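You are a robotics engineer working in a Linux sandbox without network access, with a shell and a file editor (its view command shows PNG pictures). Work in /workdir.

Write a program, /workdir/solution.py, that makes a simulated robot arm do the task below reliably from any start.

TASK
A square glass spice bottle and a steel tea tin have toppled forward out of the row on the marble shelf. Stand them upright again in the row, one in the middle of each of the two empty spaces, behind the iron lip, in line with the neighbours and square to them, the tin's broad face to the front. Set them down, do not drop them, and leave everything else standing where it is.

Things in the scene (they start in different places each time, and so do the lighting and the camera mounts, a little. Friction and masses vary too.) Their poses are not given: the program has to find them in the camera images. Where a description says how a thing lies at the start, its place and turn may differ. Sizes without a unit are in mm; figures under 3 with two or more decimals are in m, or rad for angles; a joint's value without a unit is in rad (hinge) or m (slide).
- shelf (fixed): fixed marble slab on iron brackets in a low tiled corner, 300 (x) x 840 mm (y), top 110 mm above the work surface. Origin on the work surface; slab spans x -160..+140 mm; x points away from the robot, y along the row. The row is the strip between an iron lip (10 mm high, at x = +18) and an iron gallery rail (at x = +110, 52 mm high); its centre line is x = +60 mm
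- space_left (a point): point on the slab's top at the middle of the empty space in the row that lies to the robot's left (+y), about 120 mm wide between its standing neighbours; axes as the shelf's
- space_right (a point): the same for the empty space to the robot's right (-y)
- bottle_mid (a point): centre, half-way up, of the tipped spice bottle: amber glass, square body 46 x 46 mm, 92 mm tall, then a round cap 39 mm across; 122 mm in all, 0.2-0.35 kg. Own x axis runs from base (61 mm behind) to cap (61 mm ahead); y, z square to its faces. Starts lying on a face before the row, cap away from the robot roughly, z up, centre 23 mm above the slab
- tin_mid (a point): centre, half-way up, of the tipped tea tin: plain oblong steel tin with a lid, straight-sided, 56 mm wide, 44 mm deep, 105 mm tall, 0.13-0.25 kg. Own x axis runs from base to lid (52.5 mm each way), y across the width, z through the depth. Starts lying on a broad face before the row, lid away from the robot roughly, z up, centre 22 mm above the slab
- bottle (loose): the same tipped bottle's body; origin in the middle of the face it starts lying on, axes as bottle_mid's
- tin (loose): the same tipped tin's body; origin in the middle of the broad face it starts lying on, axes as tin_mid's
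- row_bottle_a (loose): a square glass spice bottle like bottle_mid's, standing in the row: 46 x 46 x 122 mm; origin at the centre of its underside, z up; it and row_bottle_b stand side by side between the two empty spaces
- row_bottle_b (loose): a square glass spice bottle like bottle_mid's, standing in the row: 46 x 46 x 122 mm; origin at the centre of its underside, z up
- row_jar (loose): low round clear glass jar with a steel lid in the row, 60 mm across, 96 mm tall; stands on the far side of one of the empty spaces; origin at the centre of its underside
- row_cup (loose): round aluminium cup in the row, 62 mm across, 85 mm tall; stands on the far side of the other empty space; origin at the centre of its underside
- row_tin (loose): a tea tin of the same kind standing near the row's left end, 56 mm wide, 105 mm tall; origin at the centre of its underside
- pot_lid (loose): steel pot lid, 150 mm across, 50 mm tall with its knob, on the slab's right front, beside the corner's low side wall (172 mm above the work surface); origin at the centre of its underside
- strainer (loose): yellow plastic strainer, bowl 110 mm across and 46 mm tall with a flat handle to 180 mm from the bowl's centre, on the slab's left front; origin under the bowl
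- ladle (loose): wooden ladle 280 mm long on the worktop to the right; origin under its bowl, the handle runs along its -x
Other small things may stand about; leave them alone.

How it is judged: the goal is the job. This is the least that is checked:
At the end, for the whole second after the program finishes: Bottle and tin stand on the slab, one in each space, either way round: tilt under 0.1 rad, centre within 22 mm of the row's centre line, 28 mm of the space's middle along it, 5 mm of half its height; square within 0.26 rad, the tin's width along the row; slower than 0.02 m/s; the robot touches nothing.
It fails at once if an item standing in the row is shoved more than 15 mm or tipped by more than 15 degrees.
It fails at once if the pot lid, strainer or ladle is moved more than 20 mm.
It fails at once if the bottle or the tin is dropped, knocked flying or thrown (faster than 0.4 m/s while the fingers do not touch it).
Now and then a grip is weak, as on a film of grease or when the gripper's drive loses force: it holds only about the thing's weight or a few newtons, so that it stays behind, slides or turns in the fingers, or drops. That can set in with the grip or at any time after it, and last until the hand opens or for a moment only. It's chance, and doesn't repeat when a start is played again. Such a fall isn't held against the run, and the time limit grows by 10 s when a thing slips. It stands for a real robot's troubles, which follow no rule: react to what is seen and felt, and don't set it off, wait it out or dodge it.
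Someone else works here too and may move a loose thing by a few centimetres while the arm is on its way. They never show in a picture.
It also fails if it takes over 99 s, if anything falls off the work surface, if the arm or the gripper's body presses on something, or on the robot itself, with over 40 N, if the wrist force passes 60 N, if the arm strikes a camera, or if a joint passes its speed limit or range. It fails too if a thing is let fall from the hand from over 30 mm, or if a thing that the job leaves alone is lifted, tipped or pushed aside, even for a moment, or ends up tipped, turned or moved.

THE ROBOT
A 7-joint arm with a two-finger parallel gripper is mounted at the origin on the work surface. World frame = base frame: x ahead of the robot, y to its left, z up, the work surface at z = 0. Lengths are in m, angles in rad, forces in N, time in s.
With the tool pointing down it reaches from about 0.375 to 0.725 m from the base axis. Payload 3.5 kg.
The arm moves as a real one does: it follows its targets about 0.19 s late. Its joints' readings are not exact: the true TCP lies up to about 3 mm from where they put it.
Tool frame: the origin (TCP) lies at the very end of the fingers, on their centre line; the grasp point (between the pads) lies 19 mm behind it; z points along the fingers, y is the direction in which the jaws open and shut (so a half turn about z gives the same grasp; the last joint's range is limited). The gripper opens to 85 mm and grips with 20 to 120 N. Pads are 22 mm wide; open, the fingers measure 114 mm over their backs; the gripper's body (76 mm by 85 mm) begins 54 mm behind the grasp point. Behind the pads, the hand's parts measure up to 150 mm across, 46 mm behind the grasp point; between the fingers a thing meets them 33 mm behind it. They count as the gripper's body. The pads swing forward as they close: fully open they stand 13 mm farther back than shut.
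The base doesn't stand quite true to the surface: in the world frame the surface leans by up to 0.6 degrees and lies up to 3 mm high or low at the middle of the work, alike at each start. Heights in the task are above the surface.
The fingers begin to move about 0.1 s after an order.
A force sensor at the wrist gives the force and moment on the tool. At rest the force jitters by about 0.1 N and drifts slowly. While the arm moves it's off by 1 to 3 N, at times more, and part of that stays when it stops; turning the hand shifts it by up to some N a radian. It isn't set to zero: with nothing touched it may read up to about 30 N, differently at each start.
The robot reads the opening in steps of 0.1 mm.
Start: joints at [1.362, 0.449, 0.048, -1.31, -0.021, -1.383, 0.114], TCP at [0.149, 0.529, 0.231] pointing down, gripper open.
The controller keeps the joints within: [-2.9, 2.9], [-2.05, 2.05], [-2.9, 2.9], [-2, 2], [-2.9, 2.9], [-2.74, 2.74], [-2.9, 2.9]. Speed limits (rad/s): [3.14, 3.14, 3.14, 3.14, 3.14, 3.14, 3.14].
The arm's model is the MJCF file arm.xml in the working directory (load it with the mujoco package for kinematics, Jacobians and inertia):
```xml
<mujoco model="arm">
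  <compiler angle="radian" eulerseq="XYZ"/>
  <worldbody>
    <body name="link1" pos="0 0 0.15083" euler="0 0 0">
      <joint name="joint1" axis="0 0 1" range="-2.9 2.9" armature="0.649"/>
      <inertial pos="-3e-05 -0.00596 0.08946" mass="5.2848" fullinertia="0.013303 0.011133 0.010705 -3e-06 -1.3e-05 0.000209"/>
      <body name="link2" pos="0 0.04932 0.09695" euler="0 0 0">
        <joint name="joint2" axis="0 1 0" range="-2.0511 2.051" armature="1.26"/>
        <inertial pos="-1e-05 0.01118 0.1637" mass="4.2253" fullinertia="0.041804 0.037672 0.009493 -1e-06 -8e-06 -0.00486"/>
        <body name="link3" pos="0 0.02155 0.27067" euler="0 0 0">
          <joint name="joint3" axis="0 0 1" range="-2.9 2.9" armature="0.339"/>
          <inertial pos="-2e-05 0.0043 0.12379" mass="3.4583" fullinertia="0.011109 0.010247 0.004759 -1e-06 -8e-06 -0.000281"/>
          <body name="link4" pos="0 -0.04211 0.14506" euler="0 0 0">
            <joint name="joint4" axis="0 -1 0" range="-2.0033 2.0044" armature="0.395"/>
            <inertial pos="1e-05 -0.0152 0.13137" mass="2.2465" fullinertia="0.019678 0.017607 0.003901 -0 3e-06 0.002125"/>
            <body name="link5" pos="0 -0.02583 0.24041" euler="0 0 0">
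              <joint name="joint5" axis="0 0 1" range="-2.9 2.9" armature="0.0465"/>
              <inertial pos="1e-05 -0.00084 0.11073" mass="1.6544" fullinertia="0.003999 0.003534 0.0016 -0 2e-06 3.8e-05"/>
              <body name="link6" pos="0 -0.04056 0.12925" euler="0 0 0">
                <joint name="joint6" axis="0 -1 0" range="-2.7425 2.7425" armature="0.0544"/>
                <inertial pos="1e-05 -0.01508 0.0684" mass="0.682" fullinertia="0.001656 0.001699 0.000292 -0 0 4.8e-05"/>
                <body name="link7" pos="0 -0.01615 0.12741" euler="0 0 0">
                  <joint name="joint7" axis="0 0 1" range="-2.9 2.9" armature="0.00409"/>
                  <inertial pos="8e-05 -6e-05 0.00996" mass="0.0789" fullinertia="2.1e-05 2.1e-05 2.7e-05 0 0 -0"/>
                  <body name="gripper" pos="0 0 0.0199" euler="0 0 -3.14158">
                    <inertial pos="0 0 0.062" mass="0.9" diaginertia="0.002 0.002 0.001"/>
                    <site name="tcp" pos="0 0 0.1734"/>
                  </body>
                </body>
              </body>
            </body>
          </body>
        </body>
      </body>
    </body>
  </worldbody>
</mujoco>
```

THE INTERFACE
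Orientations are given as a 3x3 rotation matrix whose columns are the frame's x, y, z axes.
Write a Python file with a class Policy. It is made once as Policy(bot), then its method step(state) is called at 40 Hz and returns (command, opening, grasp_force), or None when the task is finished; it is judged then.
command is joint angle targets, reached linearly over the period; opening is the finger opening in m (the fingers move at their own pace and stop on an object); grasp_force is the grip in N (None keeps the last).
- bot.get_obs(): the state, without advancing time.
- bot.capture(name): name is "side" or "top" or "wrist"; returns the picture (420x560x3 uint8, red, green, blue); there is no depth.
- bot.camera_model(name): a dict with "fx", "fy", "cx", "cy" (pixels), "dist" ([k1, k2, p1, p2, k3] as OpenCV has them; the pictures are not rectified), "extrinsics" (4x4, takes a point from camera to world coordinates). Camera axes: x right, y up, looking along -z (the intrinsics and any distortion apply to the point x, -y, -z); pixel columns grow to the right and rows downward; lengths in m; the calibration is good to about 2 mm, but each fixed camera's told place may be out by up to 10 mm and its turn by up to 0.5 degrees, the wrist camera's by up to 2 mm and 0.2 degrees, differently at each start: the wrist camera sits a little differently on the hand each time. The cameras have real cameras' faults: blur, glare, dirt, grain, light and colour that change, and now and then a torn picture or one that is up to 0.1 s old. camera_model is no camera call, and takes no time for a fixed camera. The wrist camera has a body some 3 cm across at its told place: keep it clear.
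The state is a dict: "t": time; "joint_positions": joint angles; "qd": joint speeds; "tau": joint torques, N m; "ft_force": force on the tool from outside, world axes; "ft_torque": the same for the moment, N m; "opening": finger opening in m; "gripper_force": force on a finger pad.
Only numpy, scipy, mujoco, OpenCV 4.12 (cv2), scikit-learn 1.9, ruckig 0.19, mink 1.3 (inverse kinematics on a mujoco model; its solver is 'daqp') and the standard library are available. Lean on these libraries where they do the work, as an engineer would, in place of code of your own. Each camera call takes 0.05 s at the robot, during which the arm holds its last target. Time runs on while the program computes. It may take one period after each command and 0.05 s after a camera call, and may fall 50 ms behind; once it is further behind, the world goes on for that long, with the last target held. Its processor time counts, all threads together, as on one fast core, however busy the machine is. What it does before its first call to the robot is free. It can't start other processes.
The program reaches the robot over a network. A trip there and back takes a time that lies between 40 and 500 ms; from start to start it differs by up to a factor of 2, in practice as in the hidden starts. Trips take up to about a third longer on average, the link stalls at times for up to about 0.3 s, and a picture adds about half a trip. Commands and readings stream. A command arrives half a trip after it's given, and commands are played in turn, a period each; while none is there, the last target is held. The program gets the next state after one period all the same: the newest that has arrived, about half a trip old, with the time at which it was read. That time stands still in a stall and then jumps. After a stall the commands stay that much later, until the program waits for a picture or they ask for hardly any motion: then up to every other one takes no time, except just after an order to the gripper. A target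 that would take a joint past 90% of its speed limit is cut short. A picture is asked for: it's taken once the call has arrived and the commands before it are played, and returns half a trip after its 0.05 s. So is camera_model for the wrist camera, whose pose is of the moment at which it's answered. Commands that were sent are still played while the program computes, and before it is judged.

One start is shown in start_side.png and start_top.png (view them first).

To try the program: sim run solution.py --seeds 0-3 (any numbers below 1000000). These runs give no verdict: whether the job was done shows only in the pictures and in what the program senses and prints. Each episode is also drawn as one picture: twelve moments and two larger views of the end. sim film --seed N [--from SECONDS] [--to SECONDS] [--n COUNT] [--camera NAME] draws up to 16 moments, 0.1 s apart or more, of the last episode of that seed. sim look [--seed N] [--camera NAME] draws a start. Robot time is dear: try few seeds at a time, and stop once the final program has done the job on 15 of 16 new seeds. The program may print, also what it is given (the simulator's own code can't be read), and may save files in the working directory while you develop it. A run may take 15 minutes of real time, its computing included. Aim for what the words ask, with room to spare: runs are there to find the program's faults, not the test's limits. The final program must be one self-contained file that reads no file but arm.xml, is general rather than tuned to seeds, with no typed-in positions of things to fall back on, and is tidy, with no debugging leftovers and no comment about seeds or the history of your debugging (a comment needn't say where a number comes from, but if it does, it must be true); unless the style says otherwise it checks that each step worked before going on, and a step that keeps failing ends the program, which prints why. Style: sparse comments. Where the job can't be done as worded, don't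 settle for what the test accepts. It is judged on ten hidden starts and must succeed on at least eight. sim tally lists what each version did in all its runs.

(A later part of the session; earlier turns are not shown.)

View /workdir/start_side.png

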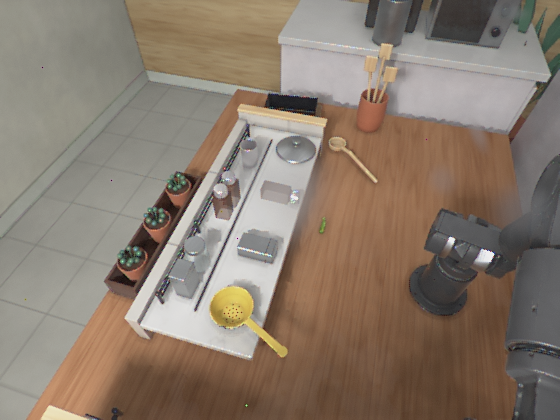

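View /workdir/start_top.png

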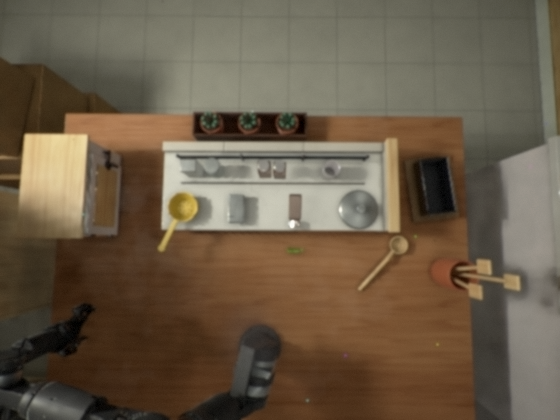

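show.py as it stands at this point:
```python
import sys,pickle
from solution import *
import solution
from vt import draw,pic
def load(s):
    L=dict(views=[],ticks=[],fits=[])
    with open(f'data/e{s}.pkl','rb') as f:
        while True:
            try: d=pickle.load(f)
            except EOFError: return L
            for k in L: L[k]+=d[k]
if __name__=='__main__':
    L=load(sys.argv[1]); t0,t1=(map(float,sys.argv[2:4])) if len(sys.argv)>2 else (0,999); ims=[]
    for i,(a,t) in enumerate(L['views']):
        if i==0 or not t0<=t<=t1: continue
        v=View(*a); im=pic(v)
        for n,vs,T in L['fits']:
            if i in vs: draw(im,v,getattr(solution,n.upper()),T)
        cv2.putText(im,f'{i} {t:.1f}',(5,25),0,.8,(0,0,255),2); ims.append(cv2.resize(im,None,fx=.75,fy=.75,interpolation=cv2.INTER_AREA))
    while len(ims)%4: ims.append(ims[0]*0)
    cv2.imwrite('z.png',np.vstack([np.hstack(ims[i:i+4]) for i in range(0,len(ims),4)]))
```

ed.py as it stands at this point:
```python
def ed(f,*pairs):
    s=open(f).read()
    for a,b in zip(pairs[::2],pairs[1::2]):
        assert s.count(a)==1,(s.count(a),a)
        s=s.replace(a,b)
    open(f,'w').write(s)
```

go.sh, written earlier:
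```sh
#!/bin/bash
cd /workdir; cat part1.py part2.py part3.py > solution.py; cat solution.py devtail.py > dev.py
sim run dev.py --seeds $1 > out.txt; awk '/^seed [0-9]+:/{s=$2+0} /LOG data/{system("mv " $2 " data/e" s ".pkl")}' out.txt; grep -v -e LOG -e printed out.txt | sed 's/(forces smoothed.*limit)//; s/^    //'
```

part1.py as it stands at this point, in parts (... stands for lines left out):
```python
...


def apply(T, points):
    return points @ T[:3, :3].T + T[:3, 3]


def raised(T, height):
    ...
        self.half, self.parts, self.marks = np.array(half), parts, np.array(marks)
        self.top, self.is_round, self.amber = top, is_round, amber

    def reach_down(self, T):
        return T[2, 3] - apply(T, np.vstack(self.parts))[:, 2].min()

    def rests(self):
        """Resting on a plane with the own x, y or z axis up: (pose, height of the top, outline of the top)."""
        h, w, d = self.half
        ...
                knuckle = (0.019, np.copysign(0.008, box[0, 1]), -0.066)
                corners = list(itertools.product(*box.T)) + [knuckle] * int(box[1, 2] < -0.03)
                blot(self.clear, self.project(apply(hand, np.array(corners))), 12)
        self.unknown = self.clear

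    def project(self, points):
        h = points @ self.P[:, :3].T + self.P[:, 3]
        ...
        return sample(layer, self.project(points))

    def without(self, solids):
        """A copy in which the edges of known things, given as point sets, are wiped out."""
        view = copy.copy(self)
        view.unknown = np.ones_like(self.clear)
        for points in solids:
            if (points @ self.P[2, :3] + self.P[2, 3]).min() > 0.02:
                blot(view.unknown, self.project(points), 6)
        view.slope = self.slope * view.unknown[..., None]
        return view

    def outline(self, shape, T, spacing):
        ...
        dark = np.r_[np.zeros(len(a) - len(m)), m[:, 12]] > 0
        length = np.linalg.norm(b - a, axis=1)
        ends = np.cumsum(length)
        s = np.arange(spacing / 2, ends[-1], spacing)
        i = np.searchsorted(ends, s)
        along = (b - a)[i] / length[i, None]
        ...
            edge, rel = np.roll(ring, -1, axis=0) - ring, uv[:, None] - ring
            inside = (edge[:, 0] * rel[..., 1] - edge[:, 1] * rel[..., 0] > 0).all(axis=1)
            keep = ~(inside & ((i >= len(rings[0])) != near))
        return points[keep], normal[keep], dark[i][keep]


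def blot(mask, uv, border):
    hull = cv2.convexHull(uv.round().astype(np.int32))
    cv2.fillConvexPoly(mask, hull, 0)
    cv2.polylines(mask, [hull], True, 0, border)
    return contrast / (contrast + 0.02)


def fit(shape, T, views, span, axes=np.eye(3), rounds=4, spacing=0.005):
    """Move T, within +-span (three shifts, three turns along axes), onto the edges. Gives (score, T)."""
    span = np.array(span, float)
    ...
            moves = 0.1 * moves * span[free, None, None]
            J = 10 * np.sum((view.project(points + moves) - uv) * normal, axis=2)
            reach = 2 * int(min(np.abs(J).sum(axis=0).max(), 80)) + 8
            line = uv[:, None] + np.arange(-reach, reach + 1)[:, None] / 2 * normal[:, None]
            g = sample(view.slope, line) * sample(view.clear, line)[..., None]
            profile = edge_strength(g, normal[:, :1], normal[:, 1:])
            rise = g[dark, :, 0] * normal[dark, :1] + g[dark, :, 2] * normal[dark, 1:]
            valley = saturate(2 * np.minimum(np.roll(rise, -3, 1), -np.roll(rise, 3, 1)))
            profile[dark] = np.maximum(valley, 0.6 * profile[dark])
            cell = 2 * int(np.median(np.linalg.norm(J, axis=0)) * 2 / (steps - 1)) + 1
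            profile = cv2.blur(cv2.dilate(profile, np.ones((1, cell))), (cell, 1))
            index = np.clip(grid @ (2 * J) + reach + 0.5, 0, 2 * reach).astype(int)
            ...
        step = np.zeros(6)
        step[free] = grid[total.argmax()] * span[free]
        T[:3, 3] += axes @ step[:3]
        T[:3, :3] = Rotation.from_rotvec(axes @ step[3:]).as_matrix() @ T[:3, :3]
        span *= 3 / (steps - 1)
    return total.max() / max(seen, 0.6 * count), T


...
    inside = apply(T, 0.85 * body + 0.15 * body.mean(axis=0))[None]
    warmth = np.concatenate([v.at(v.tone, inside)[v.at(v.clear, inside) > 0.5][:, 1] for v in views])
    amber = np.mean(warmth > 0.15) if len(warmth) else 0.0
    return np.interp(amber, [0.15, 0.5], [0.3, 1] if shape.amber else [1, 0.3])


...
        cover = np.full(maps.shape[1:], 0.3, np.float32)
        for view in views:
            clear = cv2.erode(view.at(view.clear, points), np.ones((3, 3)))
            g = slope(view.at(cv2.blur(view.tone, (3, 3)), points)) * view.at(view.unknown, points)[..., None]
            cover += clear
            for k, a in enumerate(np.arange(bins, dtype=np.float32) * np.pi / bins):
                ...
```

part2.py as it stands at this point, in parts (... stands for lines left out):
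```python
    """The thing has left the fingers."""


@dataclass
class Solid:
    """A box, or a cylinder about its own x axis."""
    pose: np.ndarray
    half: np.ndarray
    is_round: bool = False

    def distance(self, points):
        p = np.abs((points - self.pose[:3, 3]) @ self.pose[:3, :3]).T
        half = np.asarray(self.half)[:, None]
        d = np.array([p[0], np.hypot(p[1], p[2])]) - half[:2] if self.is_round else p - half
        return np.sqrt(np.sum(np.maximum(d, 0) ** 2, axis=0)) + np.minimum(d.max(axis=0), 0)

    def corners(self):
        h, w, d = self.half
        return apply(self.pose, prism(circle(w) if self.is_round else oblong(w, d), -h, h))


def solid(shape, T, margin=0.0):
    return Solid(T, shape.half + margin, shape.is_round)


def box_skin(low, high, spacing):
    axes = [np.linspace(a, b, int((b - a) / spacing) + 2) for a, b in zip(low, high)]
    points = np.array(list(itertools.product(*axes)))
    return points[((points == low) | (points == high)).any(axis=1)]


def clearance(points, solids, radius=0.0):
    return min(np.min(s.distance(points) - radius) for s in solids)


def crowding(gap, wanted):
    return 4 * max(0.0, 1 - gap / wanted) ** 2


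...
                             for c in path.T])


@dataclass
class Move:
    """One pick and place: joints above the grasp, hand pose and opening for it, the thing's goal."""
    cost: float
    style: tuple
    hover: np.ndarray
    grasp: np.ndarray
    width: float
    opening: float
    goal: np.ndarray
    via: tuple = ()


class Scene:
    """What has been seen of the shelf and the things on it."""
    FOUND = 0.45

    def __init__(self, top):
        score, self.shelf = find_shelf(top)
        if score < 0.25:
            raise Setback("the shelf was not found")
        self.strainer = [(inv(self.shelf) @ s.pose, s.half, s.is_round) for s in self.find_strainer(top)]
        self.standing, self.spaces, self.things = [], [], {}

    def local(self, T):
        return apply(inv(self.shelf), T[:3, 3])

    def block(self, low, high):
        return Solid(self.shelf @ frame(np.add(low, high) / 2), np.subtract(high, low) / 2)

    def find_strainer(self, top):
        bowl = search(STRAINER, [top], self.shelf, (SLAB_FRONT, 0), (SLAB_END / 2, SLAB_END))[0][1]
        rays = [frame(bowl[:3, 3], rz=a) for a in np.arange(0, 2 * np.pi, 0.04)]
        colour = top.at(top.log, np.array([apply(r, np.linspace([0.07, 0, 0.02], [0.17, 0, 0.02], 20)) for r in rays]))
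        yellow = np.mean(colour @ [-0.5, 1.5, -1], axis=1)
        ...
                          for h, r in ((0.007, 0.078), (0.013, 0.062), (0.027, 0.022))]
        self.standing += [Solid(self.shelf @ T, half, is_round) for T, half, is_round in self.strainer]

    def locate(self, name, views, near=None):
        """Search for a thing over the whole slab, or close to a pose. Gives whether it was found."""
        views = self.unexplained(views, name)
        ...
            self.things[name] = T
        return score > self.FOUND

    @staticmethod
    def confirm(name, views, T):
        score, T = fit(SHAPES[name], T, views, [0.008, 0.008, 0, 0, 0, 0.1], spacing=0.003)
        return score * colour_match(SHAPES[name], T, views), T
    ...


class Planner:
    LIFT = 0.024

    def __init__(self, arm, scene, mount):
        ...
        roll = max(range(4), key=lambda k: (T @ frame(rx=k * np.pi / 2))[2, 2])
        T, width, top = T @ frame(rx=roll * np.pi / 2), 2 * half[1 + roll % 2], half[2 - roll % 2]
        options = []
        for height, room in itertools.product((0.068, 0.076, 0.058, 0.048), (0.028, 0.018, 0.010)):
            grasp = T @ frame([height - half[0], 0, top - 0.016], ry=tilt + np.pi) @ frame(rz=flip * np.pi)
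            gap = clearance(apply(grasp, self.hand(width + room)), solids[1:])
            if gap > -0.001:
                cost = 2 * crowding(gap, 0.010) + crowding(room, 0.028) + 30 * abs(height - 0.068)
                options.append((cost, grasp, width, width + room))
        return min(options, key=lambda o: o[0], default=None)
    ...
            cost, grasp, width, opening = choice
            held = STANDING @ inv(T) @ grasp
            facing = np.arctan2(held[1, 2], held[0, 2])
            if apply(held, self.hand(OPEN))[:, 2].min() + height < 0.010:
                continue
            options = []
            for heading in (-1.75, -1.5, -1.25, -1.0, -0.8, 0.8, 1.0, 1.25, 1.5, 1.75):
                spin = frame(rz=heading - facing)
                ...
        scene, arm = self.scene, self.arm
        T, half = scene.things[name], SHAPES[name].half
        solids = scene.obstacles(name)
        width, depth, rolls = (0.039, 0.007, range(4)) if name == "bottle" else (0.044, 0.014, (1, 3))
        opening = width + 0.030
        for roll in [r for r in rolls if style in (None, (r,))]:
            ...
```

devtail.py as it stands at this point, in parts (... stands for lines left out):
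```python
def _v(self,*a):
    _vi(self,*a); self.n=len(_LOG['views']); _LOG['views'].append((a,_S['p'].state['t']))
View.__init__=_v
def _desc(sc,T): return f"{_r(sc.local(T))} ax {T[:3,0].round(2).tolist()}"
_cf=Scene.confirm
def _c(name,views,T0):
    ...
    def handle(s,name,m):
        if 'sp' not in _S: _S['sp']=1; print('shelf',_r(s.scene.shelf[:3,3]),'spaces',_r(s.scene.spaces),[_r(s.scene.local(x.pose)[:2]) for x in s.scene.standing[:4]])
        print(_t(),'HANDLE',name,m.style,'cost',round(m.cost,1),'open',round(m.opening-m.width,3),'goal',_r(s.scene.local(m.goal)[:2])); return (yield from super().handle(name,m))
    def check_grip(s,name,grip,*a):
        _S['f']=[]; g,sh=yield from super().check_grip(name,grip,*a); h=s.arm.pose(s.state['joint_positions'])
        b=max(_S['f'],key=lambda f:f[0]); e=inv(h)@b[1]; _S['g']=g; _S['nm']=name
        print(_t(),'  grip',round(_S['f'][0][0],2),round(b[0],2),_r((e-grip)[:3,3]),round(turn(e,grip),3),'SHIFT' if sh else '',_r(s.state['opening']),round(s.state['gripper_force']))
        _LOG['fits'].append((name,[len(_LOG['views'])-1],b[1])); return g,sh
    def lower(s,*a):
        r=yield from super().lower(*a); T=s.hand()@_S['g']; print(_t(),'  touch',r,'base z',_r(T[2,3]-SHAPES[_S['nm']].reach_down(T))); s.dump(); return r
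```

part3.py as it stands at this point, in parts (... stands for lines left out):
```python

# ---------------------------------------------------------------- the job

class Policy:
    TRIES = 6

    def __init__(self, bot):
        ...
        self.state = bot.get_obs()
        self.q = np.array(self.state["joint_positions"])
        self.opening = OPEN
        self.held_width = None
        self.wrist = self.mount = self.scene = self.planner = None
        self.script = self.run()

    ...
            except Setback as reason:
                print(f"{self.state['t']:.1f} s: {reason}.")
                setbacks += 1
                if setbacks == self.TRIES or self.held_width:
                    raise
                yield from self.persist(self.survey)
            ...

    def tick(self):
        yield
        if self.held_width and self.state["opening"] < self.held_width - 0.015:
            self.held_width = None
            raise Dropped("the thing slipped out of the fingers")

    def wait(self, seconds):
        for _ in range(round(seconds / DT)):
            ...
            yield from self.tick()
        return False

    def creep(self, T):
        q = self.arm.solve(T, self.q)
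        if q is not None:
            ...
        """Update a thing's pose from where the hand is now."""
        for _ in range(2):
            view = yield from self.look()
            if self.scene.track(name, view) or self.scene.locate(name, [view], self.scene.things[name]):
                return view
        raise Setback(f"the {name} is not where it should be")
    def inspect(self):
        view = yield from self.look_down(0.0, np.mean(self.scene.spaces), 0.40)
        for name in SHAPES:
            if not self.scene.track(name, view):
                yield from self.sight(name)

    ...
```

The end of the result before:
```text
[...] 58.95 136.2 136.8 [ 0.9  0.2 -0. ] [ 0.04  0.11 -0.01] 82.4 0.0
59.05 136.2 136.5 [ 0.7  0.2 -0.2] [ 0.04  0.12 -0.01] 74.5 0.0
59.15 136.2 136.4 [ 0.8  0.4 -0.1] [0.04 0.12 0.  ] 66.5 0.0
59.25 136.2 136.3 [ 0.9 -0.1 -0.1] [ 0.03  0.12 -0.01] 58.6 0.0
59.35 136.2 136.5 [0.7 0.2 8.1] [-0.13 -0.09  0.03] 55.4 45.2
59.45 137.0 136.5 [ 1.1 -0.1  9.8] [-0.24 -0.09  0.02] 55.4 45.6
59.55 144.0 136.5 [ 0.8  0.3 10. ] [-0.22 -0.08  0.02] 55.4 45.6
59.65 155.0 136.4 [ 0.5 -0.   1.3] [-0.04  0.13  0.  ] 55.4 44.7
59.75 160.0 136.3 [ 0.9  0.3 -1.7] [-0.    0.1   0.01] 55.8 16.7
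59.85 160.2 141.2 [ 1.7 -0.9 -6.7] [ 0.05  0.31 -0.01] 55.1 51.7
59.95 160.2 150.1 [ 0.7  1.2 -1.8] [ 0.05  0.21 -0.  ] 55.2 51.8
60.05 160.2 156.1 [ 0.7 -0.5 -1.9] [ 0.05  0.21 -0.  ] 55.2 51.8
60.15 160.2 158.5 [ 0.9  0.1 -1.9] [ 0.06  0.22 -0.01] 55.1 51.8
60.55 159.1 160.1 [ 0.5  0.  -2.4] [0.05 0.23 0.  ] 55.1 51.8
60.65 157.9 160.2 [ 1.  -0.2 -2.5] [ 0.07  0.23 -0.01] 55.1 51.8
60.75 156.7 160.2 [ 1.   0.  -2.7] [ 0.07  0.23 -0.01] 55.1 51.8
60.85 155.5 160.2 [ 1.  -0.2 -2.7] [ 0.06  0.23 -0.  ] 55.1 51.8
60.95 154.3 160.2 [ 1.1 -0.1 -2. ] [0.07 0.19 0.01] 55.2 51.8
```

```bash
cd /workdir; cat > t3.py <<'E'
from show import *
arm=Arm()
for s in (2003,2009,2014):
    T=load(s)['ticks']; g=np.array([t[2]['gripper_force'] for t in T]); F=np.array([np.r_[t[2]['ft_force'],t[2]['ft_torque']] for t in T])
    for i in np.flatnonzero((g[1:]>10)&(g[:-1]<=10))[:4]:
        H=arm.pose(T[i][0]); d=F[i+26:i+32].mean(0)-F[i-12:i-3].mean(0); j=i+8+np.argmax(g[i+8:]<5)
        r=np.array([-d[4],d[3],0])/d[2]; x=H[:3,0]*[1,1,0]; x/=np.linalg.norm(x)
        print(s,round(T[i][2]['t'],1),round(T[i+9][2]['opening']*1000),'W',d[2].round(2),'arm',(r@x*1000).round(1),'z.x',(H[:3,2]@x).round(2),'gf',g[i+8:j-3].min().round(1),g[i+8:j-3].max().round(1))
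E
python t3.py
python - <<'E'
from ed import ed
s=open('part1.py').read()
a=s.index("            line = uv[:, None] + np.arange"); b=s.index("            cell = 2 * int")
body=''.join(l[4:]+'\n' for l in s[a:b].splitlines()).replace('view.','self.')
s=s[:a]+"            profile = view.profiles(uv, normal, dark, reach)\n"+s[b:]
s=s.replace('''dark[i][keep]
''','''dark[i][keep]

    def profiles(self, uv, normal, dark, reach):
        """Edge strength along each normal, in steps of half a pixel."""
'''+body+'''        return profile

    def trace(self, shape, T, spacing):
        """A shape made of the edges exactly as they appear near the given shape's outline."""
        points, normal, dark = self.outline(shape, T, spacing)
        uv = self.project(points)
        profile = cv2.blur(self.profiles(uv, normal, dark, 11)[:, 3:-3], (1, 5))
        uv += (profile.argmax(axis=1)[:, None] - 8) / 2 * normal
        depth = points @ self.P[2, :3] + self.P[2, 3]
        back = inv(self.P[:, :3])
        points = self.eye + depth[:, None] * np.c_[uv, np.ones(len(uv))] @ back.T
        along = normal[:, ::-1] * [1, -1] @ back[:, :2].T
        along *= spacing / 2 / np.linalg.norm(along, axis=1, keepdims=True)
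        facing = (self.eye - points) / depth[:, None] @ T[:3, :3]
        marks = np.c_[apply(inv(T), points - along), apply(inv(T), points + along), facing, facing, dark]
        return Shape(shape.half, [], marks[profile.max(axis=1) >= min(0.3, profile.max() / 2)])
''')
open('part1.py','w').write(s)
ed('part1.py','''        view.unknown = np.ones_like(self.clear)
''','''        view.clear = self.clear.copy()
''',"blot(view.unknown","blot(view.clear","        view.slope = self.slope * view.unknown[..., None]\n","","        self.unknown = self.clear\n","",
" * view.at(view.unknown, points)[..., None]","",
"A copy in which the edges of known things, given as point sets, are wiped out.","A copy with known things, given as point sets, masked out.",
"rounds=4, spacing=0.005):","rounds=4, spacing=0.005, least_seen=0.75):","max(seen, 0.6 * count)","max(seen, least_seen * count, 1)",
"np.interp(amber, [0.15, 0.5], [0.3, 1] if shape.amber else [1, 0.3])","np.interp(amber if shape.amber else 0.75 - amber, [0.1, 0.3], [0.3, 1])",
"np.arange(spacing / 2, ends[-1], spacing)","np.arange(spacing / 2, length.sum() - 1e-9, spacing)")
s=open('part2.py').read()
a=s.index("    def locate("); b=s.index("    @staticmethod\n    def confirm")
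s=s[:a]+'''    def locate(self, name, views, nearby=False):
        """Search for a thing over the whole slab, or near its last pose. Gives whether it was found."""
        views, last = self.unexplained(views, name), self.things.get(name)
        if nearby:
            area = [(c - 0.06, c + 0.06) for c in self.local(last)[:2]]
            ups = (np.abs(last[2, :3]).argmax(),)
        else:
            area = (SLAB_FRONT, RAIL_X - 0.02), (-LIP_END, LIP_END)
            ups = (0, 1, 2) if name == "tin" else (0, 2)
        score, T = search(SHAPES[name], views, self.shelf, *area, ups=ups)[0]
        if last is not None:
            unmoved = self.confirm(name, views, last)
            if unmoved[0] > score - 0.03:
                score, T = unmoved
        if score > self.FOUND:
            self.things[name] = T
        return score > self.FOUND

'''+s[b:]
open('part2.py','w').write(s)
ed('part2.py',"LIFT = 0.024","LIFT = 0.026",
"(0.068, 0.076, 0.058, 0.048)","(0.056, 0.062, 0.068, 0.076, 0.048, 0.040)","top - 0.016]","top - 0.019]",
"""            gap = clearance(apply(grasp, self.hand(width + room)), solids[1:])
""","""            if apply(inv(T) @ grasp, self.hand(OPEN))[:, 0].min() + half[0] < 0.012:
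                continue
            gap = clearance(apply(grasp, self.hand(width + room)), solids[1:])
""","30 * abs(height - 0.068)","60 * abs(height - 0.056)",
"""            if apply(held, self.hand(OPEN))[:, 2].min() + height < 0.010:
                continue
""","","(0.039, 0.007, range(4))","(0.039, 0.009, range(4))","(0.044, 0.014, (1, 3))","(0.044, 0.019, (1, 3))")

s=open('part3.py').read()
a=s.index("    def check_grip(")
s=s[:a]+'''    def look_in_hand(self):
        yield from self.settle()
        return View(self.bot.capture("wrist"), self.wrist, self.mount, np.eye(4), self.held.width)

    def check_grip(self):
        """Update the held thing's pose in the hand. Gives whether it has shifted."""
        view = yield from self.look_in_hand()
        yield from self.tick()
        if self.held.shift([view]) is None:
            return False
        grip = self.held.shift([(yield from self.look_in_hand())])
        if grip is not None:
            print(f"{self.state['t']:.1f} s: the {self.held.name} has shifted in the fingers.")
            self.held.grip, self.held.disturbed = grip, True
        return grip is not None

    # -- handling

    def handle(self, name, move):
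        """Pick a thing up and set it down at the goal of its move."""
        move = yield from self.pick(name, move)
        try:
            yield from self.lift()
            yield from self.bring(raised(move.goal, Planner.LIFT), move.via)
            yield from self.set_down(move.goal)
        except Setback:
            yield from self.put_back(move)
            raise
        yield from self.release(move.width + 0.028)
        self.scene.things[name] = move.goal
        if self.scene.in_place(name):
            yield from self.slide(raised(self.hand(), 0.06))
            if self.remaining():
                yield from self.sight(name)
        else:
            yield from self.slide(raised(self.hand() @ frame(-0.03 * Z), 0.03))

    def pick(self, name, move):
        scene = self.scene
        for _ in range(4):
            self.opening = OPEN
            yield from self.follow(self.planner.route(self.q, move.hover, OPEN))
            self.opening = move.opening
            view = yield from self.sight(name)
            for other in set(self.remaining()) - {name}:
                scene.track(other, view)
            move = self.planner.plan(name, self.q, move.style)
            if move is None:
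                raise Setback(f"there is no safe way to grasp the {name}")
            hover = self.arm.pose(move.hover)
            if (distance(hover, self.hand()) < 0.015 and turn(hover, self.hand()) < 0.15
                    and self.arm.travel(self.q, move.hover) < 0.5 and self.arm.line(self.q, hover, move.grasp)):
                break
        else:
            raise Setback(f"the {name} does not keep still")
        self.opening = move.opening
        try:
            yield from self.slide(hover, move.grasp, speed=0.07, guard=8.0)
            yield from self.wait(0.1)
            if not (yield from self.close(move.width)):
                raise Setback(f"the fingers missed the {name}")
        except Setback:
            yield from self.release(move.opening)
            yield from self.slide(hover, guard=np.inf)
            raise
        self.held = Held(name, move.width, inv(move.grasp) @ scene.things[name], self.state["gripper_force"])
        return move

    def height(self):
        """How far the held thing's lowest point is above the slab."""
        T = inv(self.scene.shelf) @ self.hand() @ self.held.grip
        return apply(T, np.vstack(SHAPES[self.held.name].parts))[:, 2].min()

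    def lift(self):
        held = self.held
        held.memorise((yield from self.look_in_hand()))
        yield from self.slide(raised(self.hand(), Planner.LIFT), guard=np.inf)
        if (yield from self.check_grip()) and self.height() < 0.6 * Planner.LIFT:
            raise Setback(f"the {held.name} slipped as it was lifted")
        if self.state["gripper_force"] < GRIP / 3:
            raise Setback(f"the grip on the {held.name} is too weak to carry it")

    def path_to(self, pose, via=()):
        held = self.held
        q = self.nearest(pose @ inv(held.grip))
        return None if q is None else self.planner.route(self.q, q, held.width, held.name, held.grip, via)

    def bring(self, pose, via=()):
        yield from self.follow(self.path_to(pose, via), 0.2, 0.85, 0.5)

    def straighten(self, goal):
        """Make up for a shift in the fingers as far as the hand has room to."""
        held, solids = self.held, self.scene.obstacles(self.held.name)
        error = Rotation.from_matrix((self.hand() @ held.grip)[:3, :3] @ goal[:3, :3].T).as_rotvec()
        for left in (0.0, 0.1, 0.2):
            pose = goal.copy()
            pose[:3, :3] = Rotation.from_rotvec(error * left / max(np.linalg.norm(error), 0.2)).as_matrix() @ goal[:3, :3]
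            place = pose @ inv(held.grip)
            path = self.arm.line(self.q, raised(place, 0.012), place)
            if path and self.planner.gap(path, self.planner.hand(held.width + 0.028), solids) > 0.005:
                return (yield from self.slide(raised(place, 0.012), speed=0.05))
        raise Setback(f"the {held.name} has turned too far in the fingers")

    def set_down(self, goal):
        held = self.held
        for _ in range(3):
            shifted = yield from self.check_grip()
            now = self.hand() @ held.grip
            if not shifted or turn(now, goal) < 0.12 and np.linalg.norm((now - goal)[:2, 3]) < 0.008:
                break
            yield from self.straighten(goal)
        zero = yield from self.weigh()
        margin = 0.014 if held.disturbed else 0.006
        if self.height() > margin:
            yield from self.slide(raised(self.hand(), margin - self.height()), speed=0.045)
        for _ in range(2):
            room = clearance(apply(self.hand(), self.planner.hand(held.width)), self.scene.fixtures()[:1])
            if (yield from self.lower(min(max(self.height(), 0) + 0.012, room - 0.003), zero + 2.0, 0.008)):
                return
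            if (yield from self.check_grip()) and self.height() < 0.003:
                return
        raise Setback(f"the {held.name} was not felt to touch the slab")

    def put_back(self, move):
        """Lay the thing back where it was picked up, if it is still held, and get the hand clear."""
        try:
            if self.held:
                above = raised(move.grasp, Planner.LIFT)
                if distance(self.hand(), above) > 0.002:
                    path = self.path_to(raised(self.scene.things[self.held.name], Planner.LIFT))
                    yield from self.follow(path or self.path_to(raised(above, 0.03) @ self.held.grip), 0.2, 0.85, 0.5)
                zero = yield from self.weigh()
                yield from self.lower((self.hand() - move.grasp)[2, 3], zero + 12.0, 0.016)
                yield from self.release(move.opening)
        except Dropped:
            pass
        yield from self.slide(raised(self.hand(), 0.05), guard=np.inf)
'''
a=s.index("    def lower("); b=s.index("    def creep(")
s=s[:a]+'''    def weigh(self):
        """The upward force on the wrist at rest."""
        yield from self.settle()
        readings = []
        for _ in range(6):
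            yield from self.tick()
            readings.append(self.state["ft_force"][2])
        return np.mean(readings)

    def lower(self, depth, force, speed):
        """Creep down, only while readings keep coming, until the wrist feels the force. Gives whether it did."""
        start, readings, stamp = self.hand(), [-np.inf], None
        while len(readings) < depth / (speed * DT) + 16:
            if self.state["t"] != stamp:
                stamp = self.state["t"]
                readings.append(self.state["ft_force"][2])
                if min(readings[-2:]) > force:
                    self.creep(raised(start, (self.arm.pose(self.state["joint_positions"]) - start)[2, 3]))
                    return True
                self.creep(raised(start, -min(max(depth, 0), len(readings) * speed * DT)))
            yield from self.tick()
        return False

'''+s[b:]
open('part3.py','w').write(s)
ed('part3.py','''class Policy:
''','''@dataclass
class Held:
    """A thing in the fingers; grip is its pose in the hand."""
    name: str
    width: float
    grip: np.ndarray
    force: float
    disturbed: bool = False
    edges: Shape = None

    def memorise(self, view):
        shape = SHAPES[self.name]
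        T = fit(shape, self.grip, [view], [0.003, 0.003, 0.003, 0, 0, 0], spacing=0.002)[1]
        self.edges = view.trace(shape, T, self.grip, 0.002)

    def shift(self, views):
        """The new grip if the memorised edges have moved in the picture, else None."""
        def match(T, slide, spin, rounds):
            return fit(self.edges, T, views, [slide, 0, slide, 0, spin, 0], np.eye(3), rounds, 0.002, 0.9)

        steady = match(self.grip, 0.0004, 0.004, 1)[0]
        hanging = self.grip[2, 0] < -0.9
        if hanging:
            found = [match(frame(d * Z) @ self.grip, 0.003, 0.03, 3) for d in np.arange(0, 0.03, 0.006)]
        else:
            turns = np.arange(-0.9, 1, 0.3) if self.disturbed or steady < 0.5 else [0]
            found = [match(frame(ry=a) @ self.grip, 0.014, 0.15, 5) for a in turns]
        score, T = max(((s - 0.08 * turn(T, self.grip), T) for s, T in found), key=lambda f: f[0])
        moved = distance(T, self.grip) > 0.003 or turn(T, self.grip) > 0.05
        return T if moved and score > steady + (0.04 if self.disturbed else 0.12) else None


class Policy:
''',"""        self.held_width = None
        self.wrist =""","""        self.held = self.wrist =""","or self.held_width:","or self.held:",
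"""        if self.held_width and self.state["opening"] < self.held_width - 0.015:
            self.held_width = None
            raise Dropped("the thing slipped out of the fingers")
""","""        held = self.held
        if held:
            held.disturbed |= abs(self.state["gripper_force"] - held.force) > 4
            if self.state["opening"] < held.width - 0.015:
                self.held = None
                raise Dropped(f"the {held.name} slipped out of the fingers")
""","""        self.held_width = None
        self.opening = min""","""        self.held = None
        self.opening = min""",
"self.scene.track(name, view) or self.scene.locate(name, [view], self.scene.things[name])","self.scene.locate(name, [view], nearby=True)",
"if not self.scene.track(name, view):","if not self.scene.locate(name, [view], nearby=True):",
"rx=-0.12","rx=-0.09","y, 0.43)","y, 0.46)")
ed('part1.py',"def trace(self, shape, T, spacing):","def trace(self, shape, T, origin, spacing):",
"A shape made of the edges exactly as they appear near the given shape's outline.","A shape, about origin, made of the edges just as they appear near the given shape's outline.",
"@ T[:3, :3]\n        marks = np.c_[apply(inv(T), points - along), apply(inv(T), points + along)","@ origin[:3, :3]\n        marks = np.c_[apply(inv(origin), points - along), apply(inv(origin), points + along)",
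'''    def reach_down(self, T):
        return T[2, 3] - apply(T, np.vstack(self.parts))[:, 2].min()

''','')
s=open('devtail.py').read()
s=s[:s.index("    def check_grip")]+'''    def lower(s,*a):
        r=yield from super().lower(*a); print(_t(),'  touch',r,'h',_r(s.height()),'DIST' if s.held.disturbed else ''); s.dump(); return r
_sh=Held.shift
def _s(h,views):
    _S['f']=[]; r=_sh(h,views); b=max(_S['f'],key=lambda f:f[0]); st=_S['p'].state; e=b[1] if r is None else r
    if r is not None or h.disturbed or b[0]>_S['f'][0][0]+.03 or b[0]<.5: print(_t(),'  grip',round(_S['f'][0][0],2),round(b[0],2),_r((e-h.grip)[:3,3]),round(turn(e,h.grip),2),'SHIFT' if r is not None else '',h.disturbed,_r(st['opening']),round(st['gripper_force']))
    _LOG['fits'].append((h.name,[views[0].n],h.grip if r is None else r)); return r
Held.shift=_s
_lo=Scene.locate
def _l(sc,name,views,nearby=False):
    T0=sc.things.get(name); _S['o']=[]; r=_lo(sc,name,views,nearby); T=sc.things.get(name)
    print(_t(),'  see',name,'' if r else 'LOST',*_S['o'],*([] if T is None else [_desc(sc,T)]),*([] if T0 is None else ['d',_r(distance(T,T0)),round(turn(T,T0),2)]))
    if T is not None: _LOG['fits'].append((name,[v.n for v in views],T))
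    return r
Scene.locate=_l
'''
import re
s=re.sub(r"    if s>.15: print.*\n","    _S['o'].append(round(s,2))\n",s)
s=re.sub(r"    _LOG\['fits'\].append\(\(n,(.*)\n    if k.get\('ups'\): .*\n",r"    if k.get('ups'): _S['o'].append([round(float(f[0]),2) for f in F[:2]])\n    else: _LOG['fits'].append((n,\1\n",s)
s=s.replace('''f"{_r(sc.local(T))} ax {T[:3,0].round(2).tolist()}"''','''f"{(sc.local(T)*1000).round().astype(int).tolist()} {'up' if T[2,0]>.999 else T[:3,0].round(2).tolist()}"''')
open('devtail.py','w').write(s)
E
./go.sh 0,3,14,22
```

```text
2003 10.8 45 W -2.64 arm -48.9 z.x -0.2 gf 41.6 42.9
2003 21.4 38 W -2.8 arm -0.2 z.x 0.0 gf 40.2 41.6
2003 32.1 55 W -1.39 arm -67.8 z.x -0.2 gf 43.8 46.0
2003 45.7 55 W -1.68 arm -55.0 z.x -0.2 gf 43.8 45.9
2009 9.1 55 W -1.16 arm 104.7 z.x 0.37 gf 45.1 45.8
2009 22.0 43 W -1.85 arm 0.9 z.x 0.0 gf 42.8 44.5
2009 33.7 45 W -2.58 arm 93.2 z.x 0.37 gf 42.4 43.3
2009 44.5 38 W -2.51 arm -8.5 z.x -0.0 gf 20.4 46.1
2014 9.4 45 W -2.08 arm -50.9 z.x -0.2 gf 42.1 43.5
2014 22.7 38 W -2.05 arm -3.3 z.x 0.0 gf 39.7 41.4
2014 34.6 55 W -2.23 arm -65.0 z.x -0.37 gf 45.0 47.3
2014 48.3 55 W -1.47 arm -98.1 z.x -0.37 gf 45.6 47.8
seed 0: stopped at 54.23 s: the force at the wrist passed 60 N (54.23 s, 2.08 s of it while the program computed)
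  peaks : {'wrist_N': 61.73, 'joint_speed': 0.67}
4.0   see bottle  [0.71, 0.61] [-83, -93, 23] [-1.0, 0.06, 0.0]
4.0   see tin  [0.55, 0.55] [-94, 26, 22] [-0.57, 0.82, 0.0]
shelf [511.8, -51.9, 105.6] spaces [-109.3, 123.1] [[59.4, -23.1], [55.5, 36.1], [61.8, -202.4], [57.3, 217.1]]
4.0 HANDLE tin (0, 0.38) cost 5.1 open 0.028 goal [-85.0, 40.0]
7.5   see tin  [0.65, 0.55] 0.65 [-93, 23, 22] [-0.57, 0.82, 0.0] d 3.0 0.0
14.2   grip 0.21 0.3 [13.6, 0.0, 6.7] 0.07  False 55.6 44
16.2   touch True h 0.1 
17.4 HANDLE tin (1,) cost 3.1 open 0.03 goal [60.0, 123.1]
18.9   see tin LOST [0.46, 0.36] 0.45 [-85, 40, 53] up d 0.0 0.0
18.9   see tin  [0.49, 0.38] 0.53 [-85, 40, 53] up d 0.3 0.0
25.4   grip 0.44 0.46 [1.7, 0.0, -2.5] 0.01  False 43.5 42
27.4   touch True h 0.7 
29.3   see tin LOST [0.29, 0.28] 0.45 [60, 123, 53] up d 0.0 0.0
29.3   see tin  [0.31, 0.27] 0.46 [60, 126, 53] up d 3.3 0.07
29.3 HANDLE bottle (1, 0.38) cost 3.6 open 0.028 goal [-85.0, -80.0]
33.3   see bottle  [0.7, 0.68] 0.7 [-80, -93, 23] [-1.0, 0.07, 0.0] d 2.7 0.02
37.1   grip 0.22 0.69 [10.2, 0.0, 21.9] 0.01 SHIFT True 45.7 10
37.1   grip 0.22 0.69 [10.3, 0.0, 22.1] 0.01 SHIFT True 45.7 10
37.1 s: the bottle has shifted in the fingers.
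39.6   touch False h -24.7 DIST
40.8 s: the bottle slipped as it was lifted.
44.8   see bottle  [0.69, 0.68] 0.68 [-84, -95, 23] [-1.0, 0.07, 0.0] d 4.3 0.01
44.8   see tin  [0.51, 0.46] 0.43 [62, 293, 53] up d 166.9 0.04
44.8 HANDLE tin (1,) cost 3.3 open 0.03 goal [60.0, 123.1]
47.0   see tin  [0.24, 0.23] 0.46 [64, 301, 53] up d 8.5 0.03
51.1   grip 0.41 0.43 [-0.3, 0.0, 3.1] 0.0  False 43.5 42
seed 3: ran (52.35 s, 1.89 s of it while the program computed)
  peaks : {'wrist_N': 10.59, 'joint_speed': 0.64}
3.7   see bottle  [0.77, 0.66] [-75, -84, 23] [-0.93, 0.38, 0.0]
3.7   see tin  [0.64, 0.57] [-76, 10, 22] [-0.98, 0.21, 0.0]
shelf [548.2, 25.5, 112.4] spaces [-105.4, 124.7] [[60.5, 38.7], [60.3, -18.5], [59.7, -199.2], [67.8, 217.7]]
3.7 HANDLE bottle (1, 0.2) cost 3.5 open 0.018 goal [-110.0, -120.0]
7.2   see bottle  [0.67, 0.61] 0.68 [-77, -84, 23] [-0.92, 0.4, 0.0] d 2.1 0.02
13.0   grip 0.7 0.75 [0.4, 0.0, 0.5] 0.03  False 45.4 43
15.3   touch True h -3.3 
16.4 HANDLE bottle (2,) cost 3.0 open 0.03 goal [60.0, -105.4]
18.2   see bottle  [0.7, 0.64] 0.72 [-105, -113, 61] up d 8.6 0.01
25.5   touch True h 0.7 
27.1   see bottle  [0.77, 0.6] 0.76 [60, -106, 61] up d 0.4 0.01
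27.1 HANDLE tin (1, 0.2) cost 2.1 open 0.028 goal [-85.0, 0.0]
29.3   see tin  [0.67, 0.63] 0.68 [-79, 12, 22] [-0.97, 0.24, 0.0] d 7.5 0.02
32.8   grip 0.64 0.69 [0.7, 0.0, 1.1] 0.03  False 55.4 44
35.1   grip 0.63 0.73 [0.9, 0.0, 2.3] 0.05  False 55.4 44
37.6   touch True h -4.4 
38.7 HANDLE tin (1,) cost 3.1 open 0.03 goal [60.0, 124.7]
40.5   see tin  [0.54, 0.36] 0.55 [-90, 89, 53] up d 9.9 0.01
47.9   touch True h 1.1 
50.7   see bottle  [0.8, 0.72] 0.8 [57, -105, 61] up d 3.6 0.02
50.7   see tin  [0.51, 0.47] 0.56 [59, 117, 53] up d 7.3 0.05
The bottle and the tin stand in the row.
seed 14: ran (55.99 s, 1.87 s of it while the program computed)
  peaks : {'wrist_N': 12.46, 'joint_speed': 0.66}
3.8   see bottle  [0.82, 0.68] [-85, 94, 23] [-0.98, -0.21, 0.0]
3.8   see tin  [0.63, 0.61] [-74, -160, 22] [-0.95, 0.31, 0.0]
shelf [531.0, 90.7, 111.1] spaces [-124.9, 105.6] [[61.1, 17.8], [59.9, -36.2], [56.3, -220.6], [68.1, 200.3]]
3.8 HANDLE tin (1, 0.38) cost 3.6 open 0.028 goal [-85.0, -120.0]
7.4   see tin  [0.34, 0.3] 0.63 [-75, -160, 22] [-0.95, 0.32, 0.0] d 0.9 0.01
15.8   touch True h -1.3 
17.0 HANDLE tin (1,) cost 3.2 open 0.03 goal [60.0, -124.9]
19.1   see tin  [0.7, 0.33] 0.7 [-84, -126, 53] up d 5.7 0.02
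26.8   touch True h 1.2 
28.4   see tin  [0.61, 0.53] 0.6 [58, -124, 53] up d 2.2 0.01
28.4 HANDLE bottle (1, 0.2) cost 2.8 open 0.028 goal [-85.0, 80.0]
32.3   see bottle  [0.48, 0.46] 0.65 [-87, 97, 23] [-0.98, -0.2, 0.0] d 3.9 0.01
38.4   grip 0.73 0.77 [0.1, 0.0, 0.9] 0.03  False 45.4 43
40.9   touch True h -4.5 
42.0 HANDLE bottle (2,) cost 2.7 open 0.03 goal [60.0, 105.6]
43.9   see bottle  [0.67, 0.62] 0.65 [-84, 91, 61] up d 11.1 0.04
51.4   touch True h 0.5 
54.3   see bottle  [0.7, 0.61] 0.59 [59, 100, 61] up d 5.8 1.43
54.3   see tin  [0.62, 0.41] 0.62 [57, -121, 53] up d 3.7 0.02
The bottle and the tin stand in the row.
seed 22: ran (70.75 s, 2.23 s of it while the program computed)
  peaks : {'wrist_N': 37.41, 'joint_speed': 0.66}
3.9   see bottle  [0.84, 0.71] [-83, 160, 23] [-0.86, -0.52, 0.0]
3.9   see tin  [0.71, 0.7] [-77, -88, 22] [-0.95, 0.32, 0.0]
shelf [514.0, 21.1, 103.0] spaces [-113.3, 119.9] [[55.2, -27.0], [58.2, 31.9], [59.8, -206.6], [60.7, 214.8]]
3.9 HANDLE bottle (1, 0.38) cost 3.9 open 0.028 goal [-85.0, 80.0]
7.5   see bottle  [0.74, 0.69] 0.72 [-83, 160, 23] [-0.86, -0.52, 0.0] d 0.6 0.0
15.4   touch True h 2.5 
16.6 HANDLE bottle (2,) cost 2.6 open 0.03 goal [60.0, 119.9]
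18.1   see bottle  [0.77, 0.76] 0.74 [-85, 80, 61] up d 0.2 1.56
20.2   see bottle  [0.8, 0.8] 0.78 [-85, 81, 61] up d 0.7 0.01
24.0   grip 0.64 0.93 [0.9, 0.0, 25.0] 0.02 SHIFT True 35.9 40
24.0   grip 0.65 0.93 [0.9, 0.0, 24.0] 0.01 SHIFT True 35.9 40
24.0 s: the bottle has shifted in the fingers.
25.1   touch True h 0.1 DIST
26.3 s: the bottle slipped as it was lifted.
29.2   see bottle  [0.84, 0.84] 0.85 [-84, 81, 61] up d 1.8 0.01
29.2   see tin  [0.68, 0.67] 0.68 [-77, -91, 22] [-0.94, 0.33, 0.0] d 0.7 0.0
29.2 HANDLE bottle (1,) cost 2.7 open 0.03 goal [60.0, 119.9]
31.4   see bottle  [0.81, 0.78] 0.8 [-83, 83, 61] up d 2.5 0.02
39.1   touch True h 0.3 
40.9   see bottle  [0.84, 0.75] 0.83 [61, 119, 61] up d 1.0 0.01
40.9 HANDLE tin (1, 0.2) cost 5.8 open 0.028 goal [-85.0, -40.0]
44.6   see tin  [0.61, 0.51] 0.62 [-74, -91, 22] [-0.95, 0.33, 0.0] d 3.5 0.01
54.9   touch True h 0.9 
56.1 HANDLE tin (1,) cost 3.1 open 0.03 goal [60.0, -113.3]
58.0   see tin  [0.78, 0.46] 0.77 [-88, -42, 52] up d 3.6 0.01
65.8   touch True h 1.7 
69.0   see bottle  [0.87, 0.73] 0.88 [59, 118, 61] up d 2.3 0.02
69.0   see tin  [0.7, 0.42] 0.7 [59, -114, 52] up d 1.7 0.02
The bottle and the tin stand in the row.
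seed 0 drawn, picture: /workdir/pics/film_15_0.png
seed 3 drawn, picture: /workdir/pics/film_15_3.png
seed 14 drawn, picture: /workdir/pics/film_15_14.png
seed 22 drawn, picture: /workdir/pics/film_15_22.png
4 run
```

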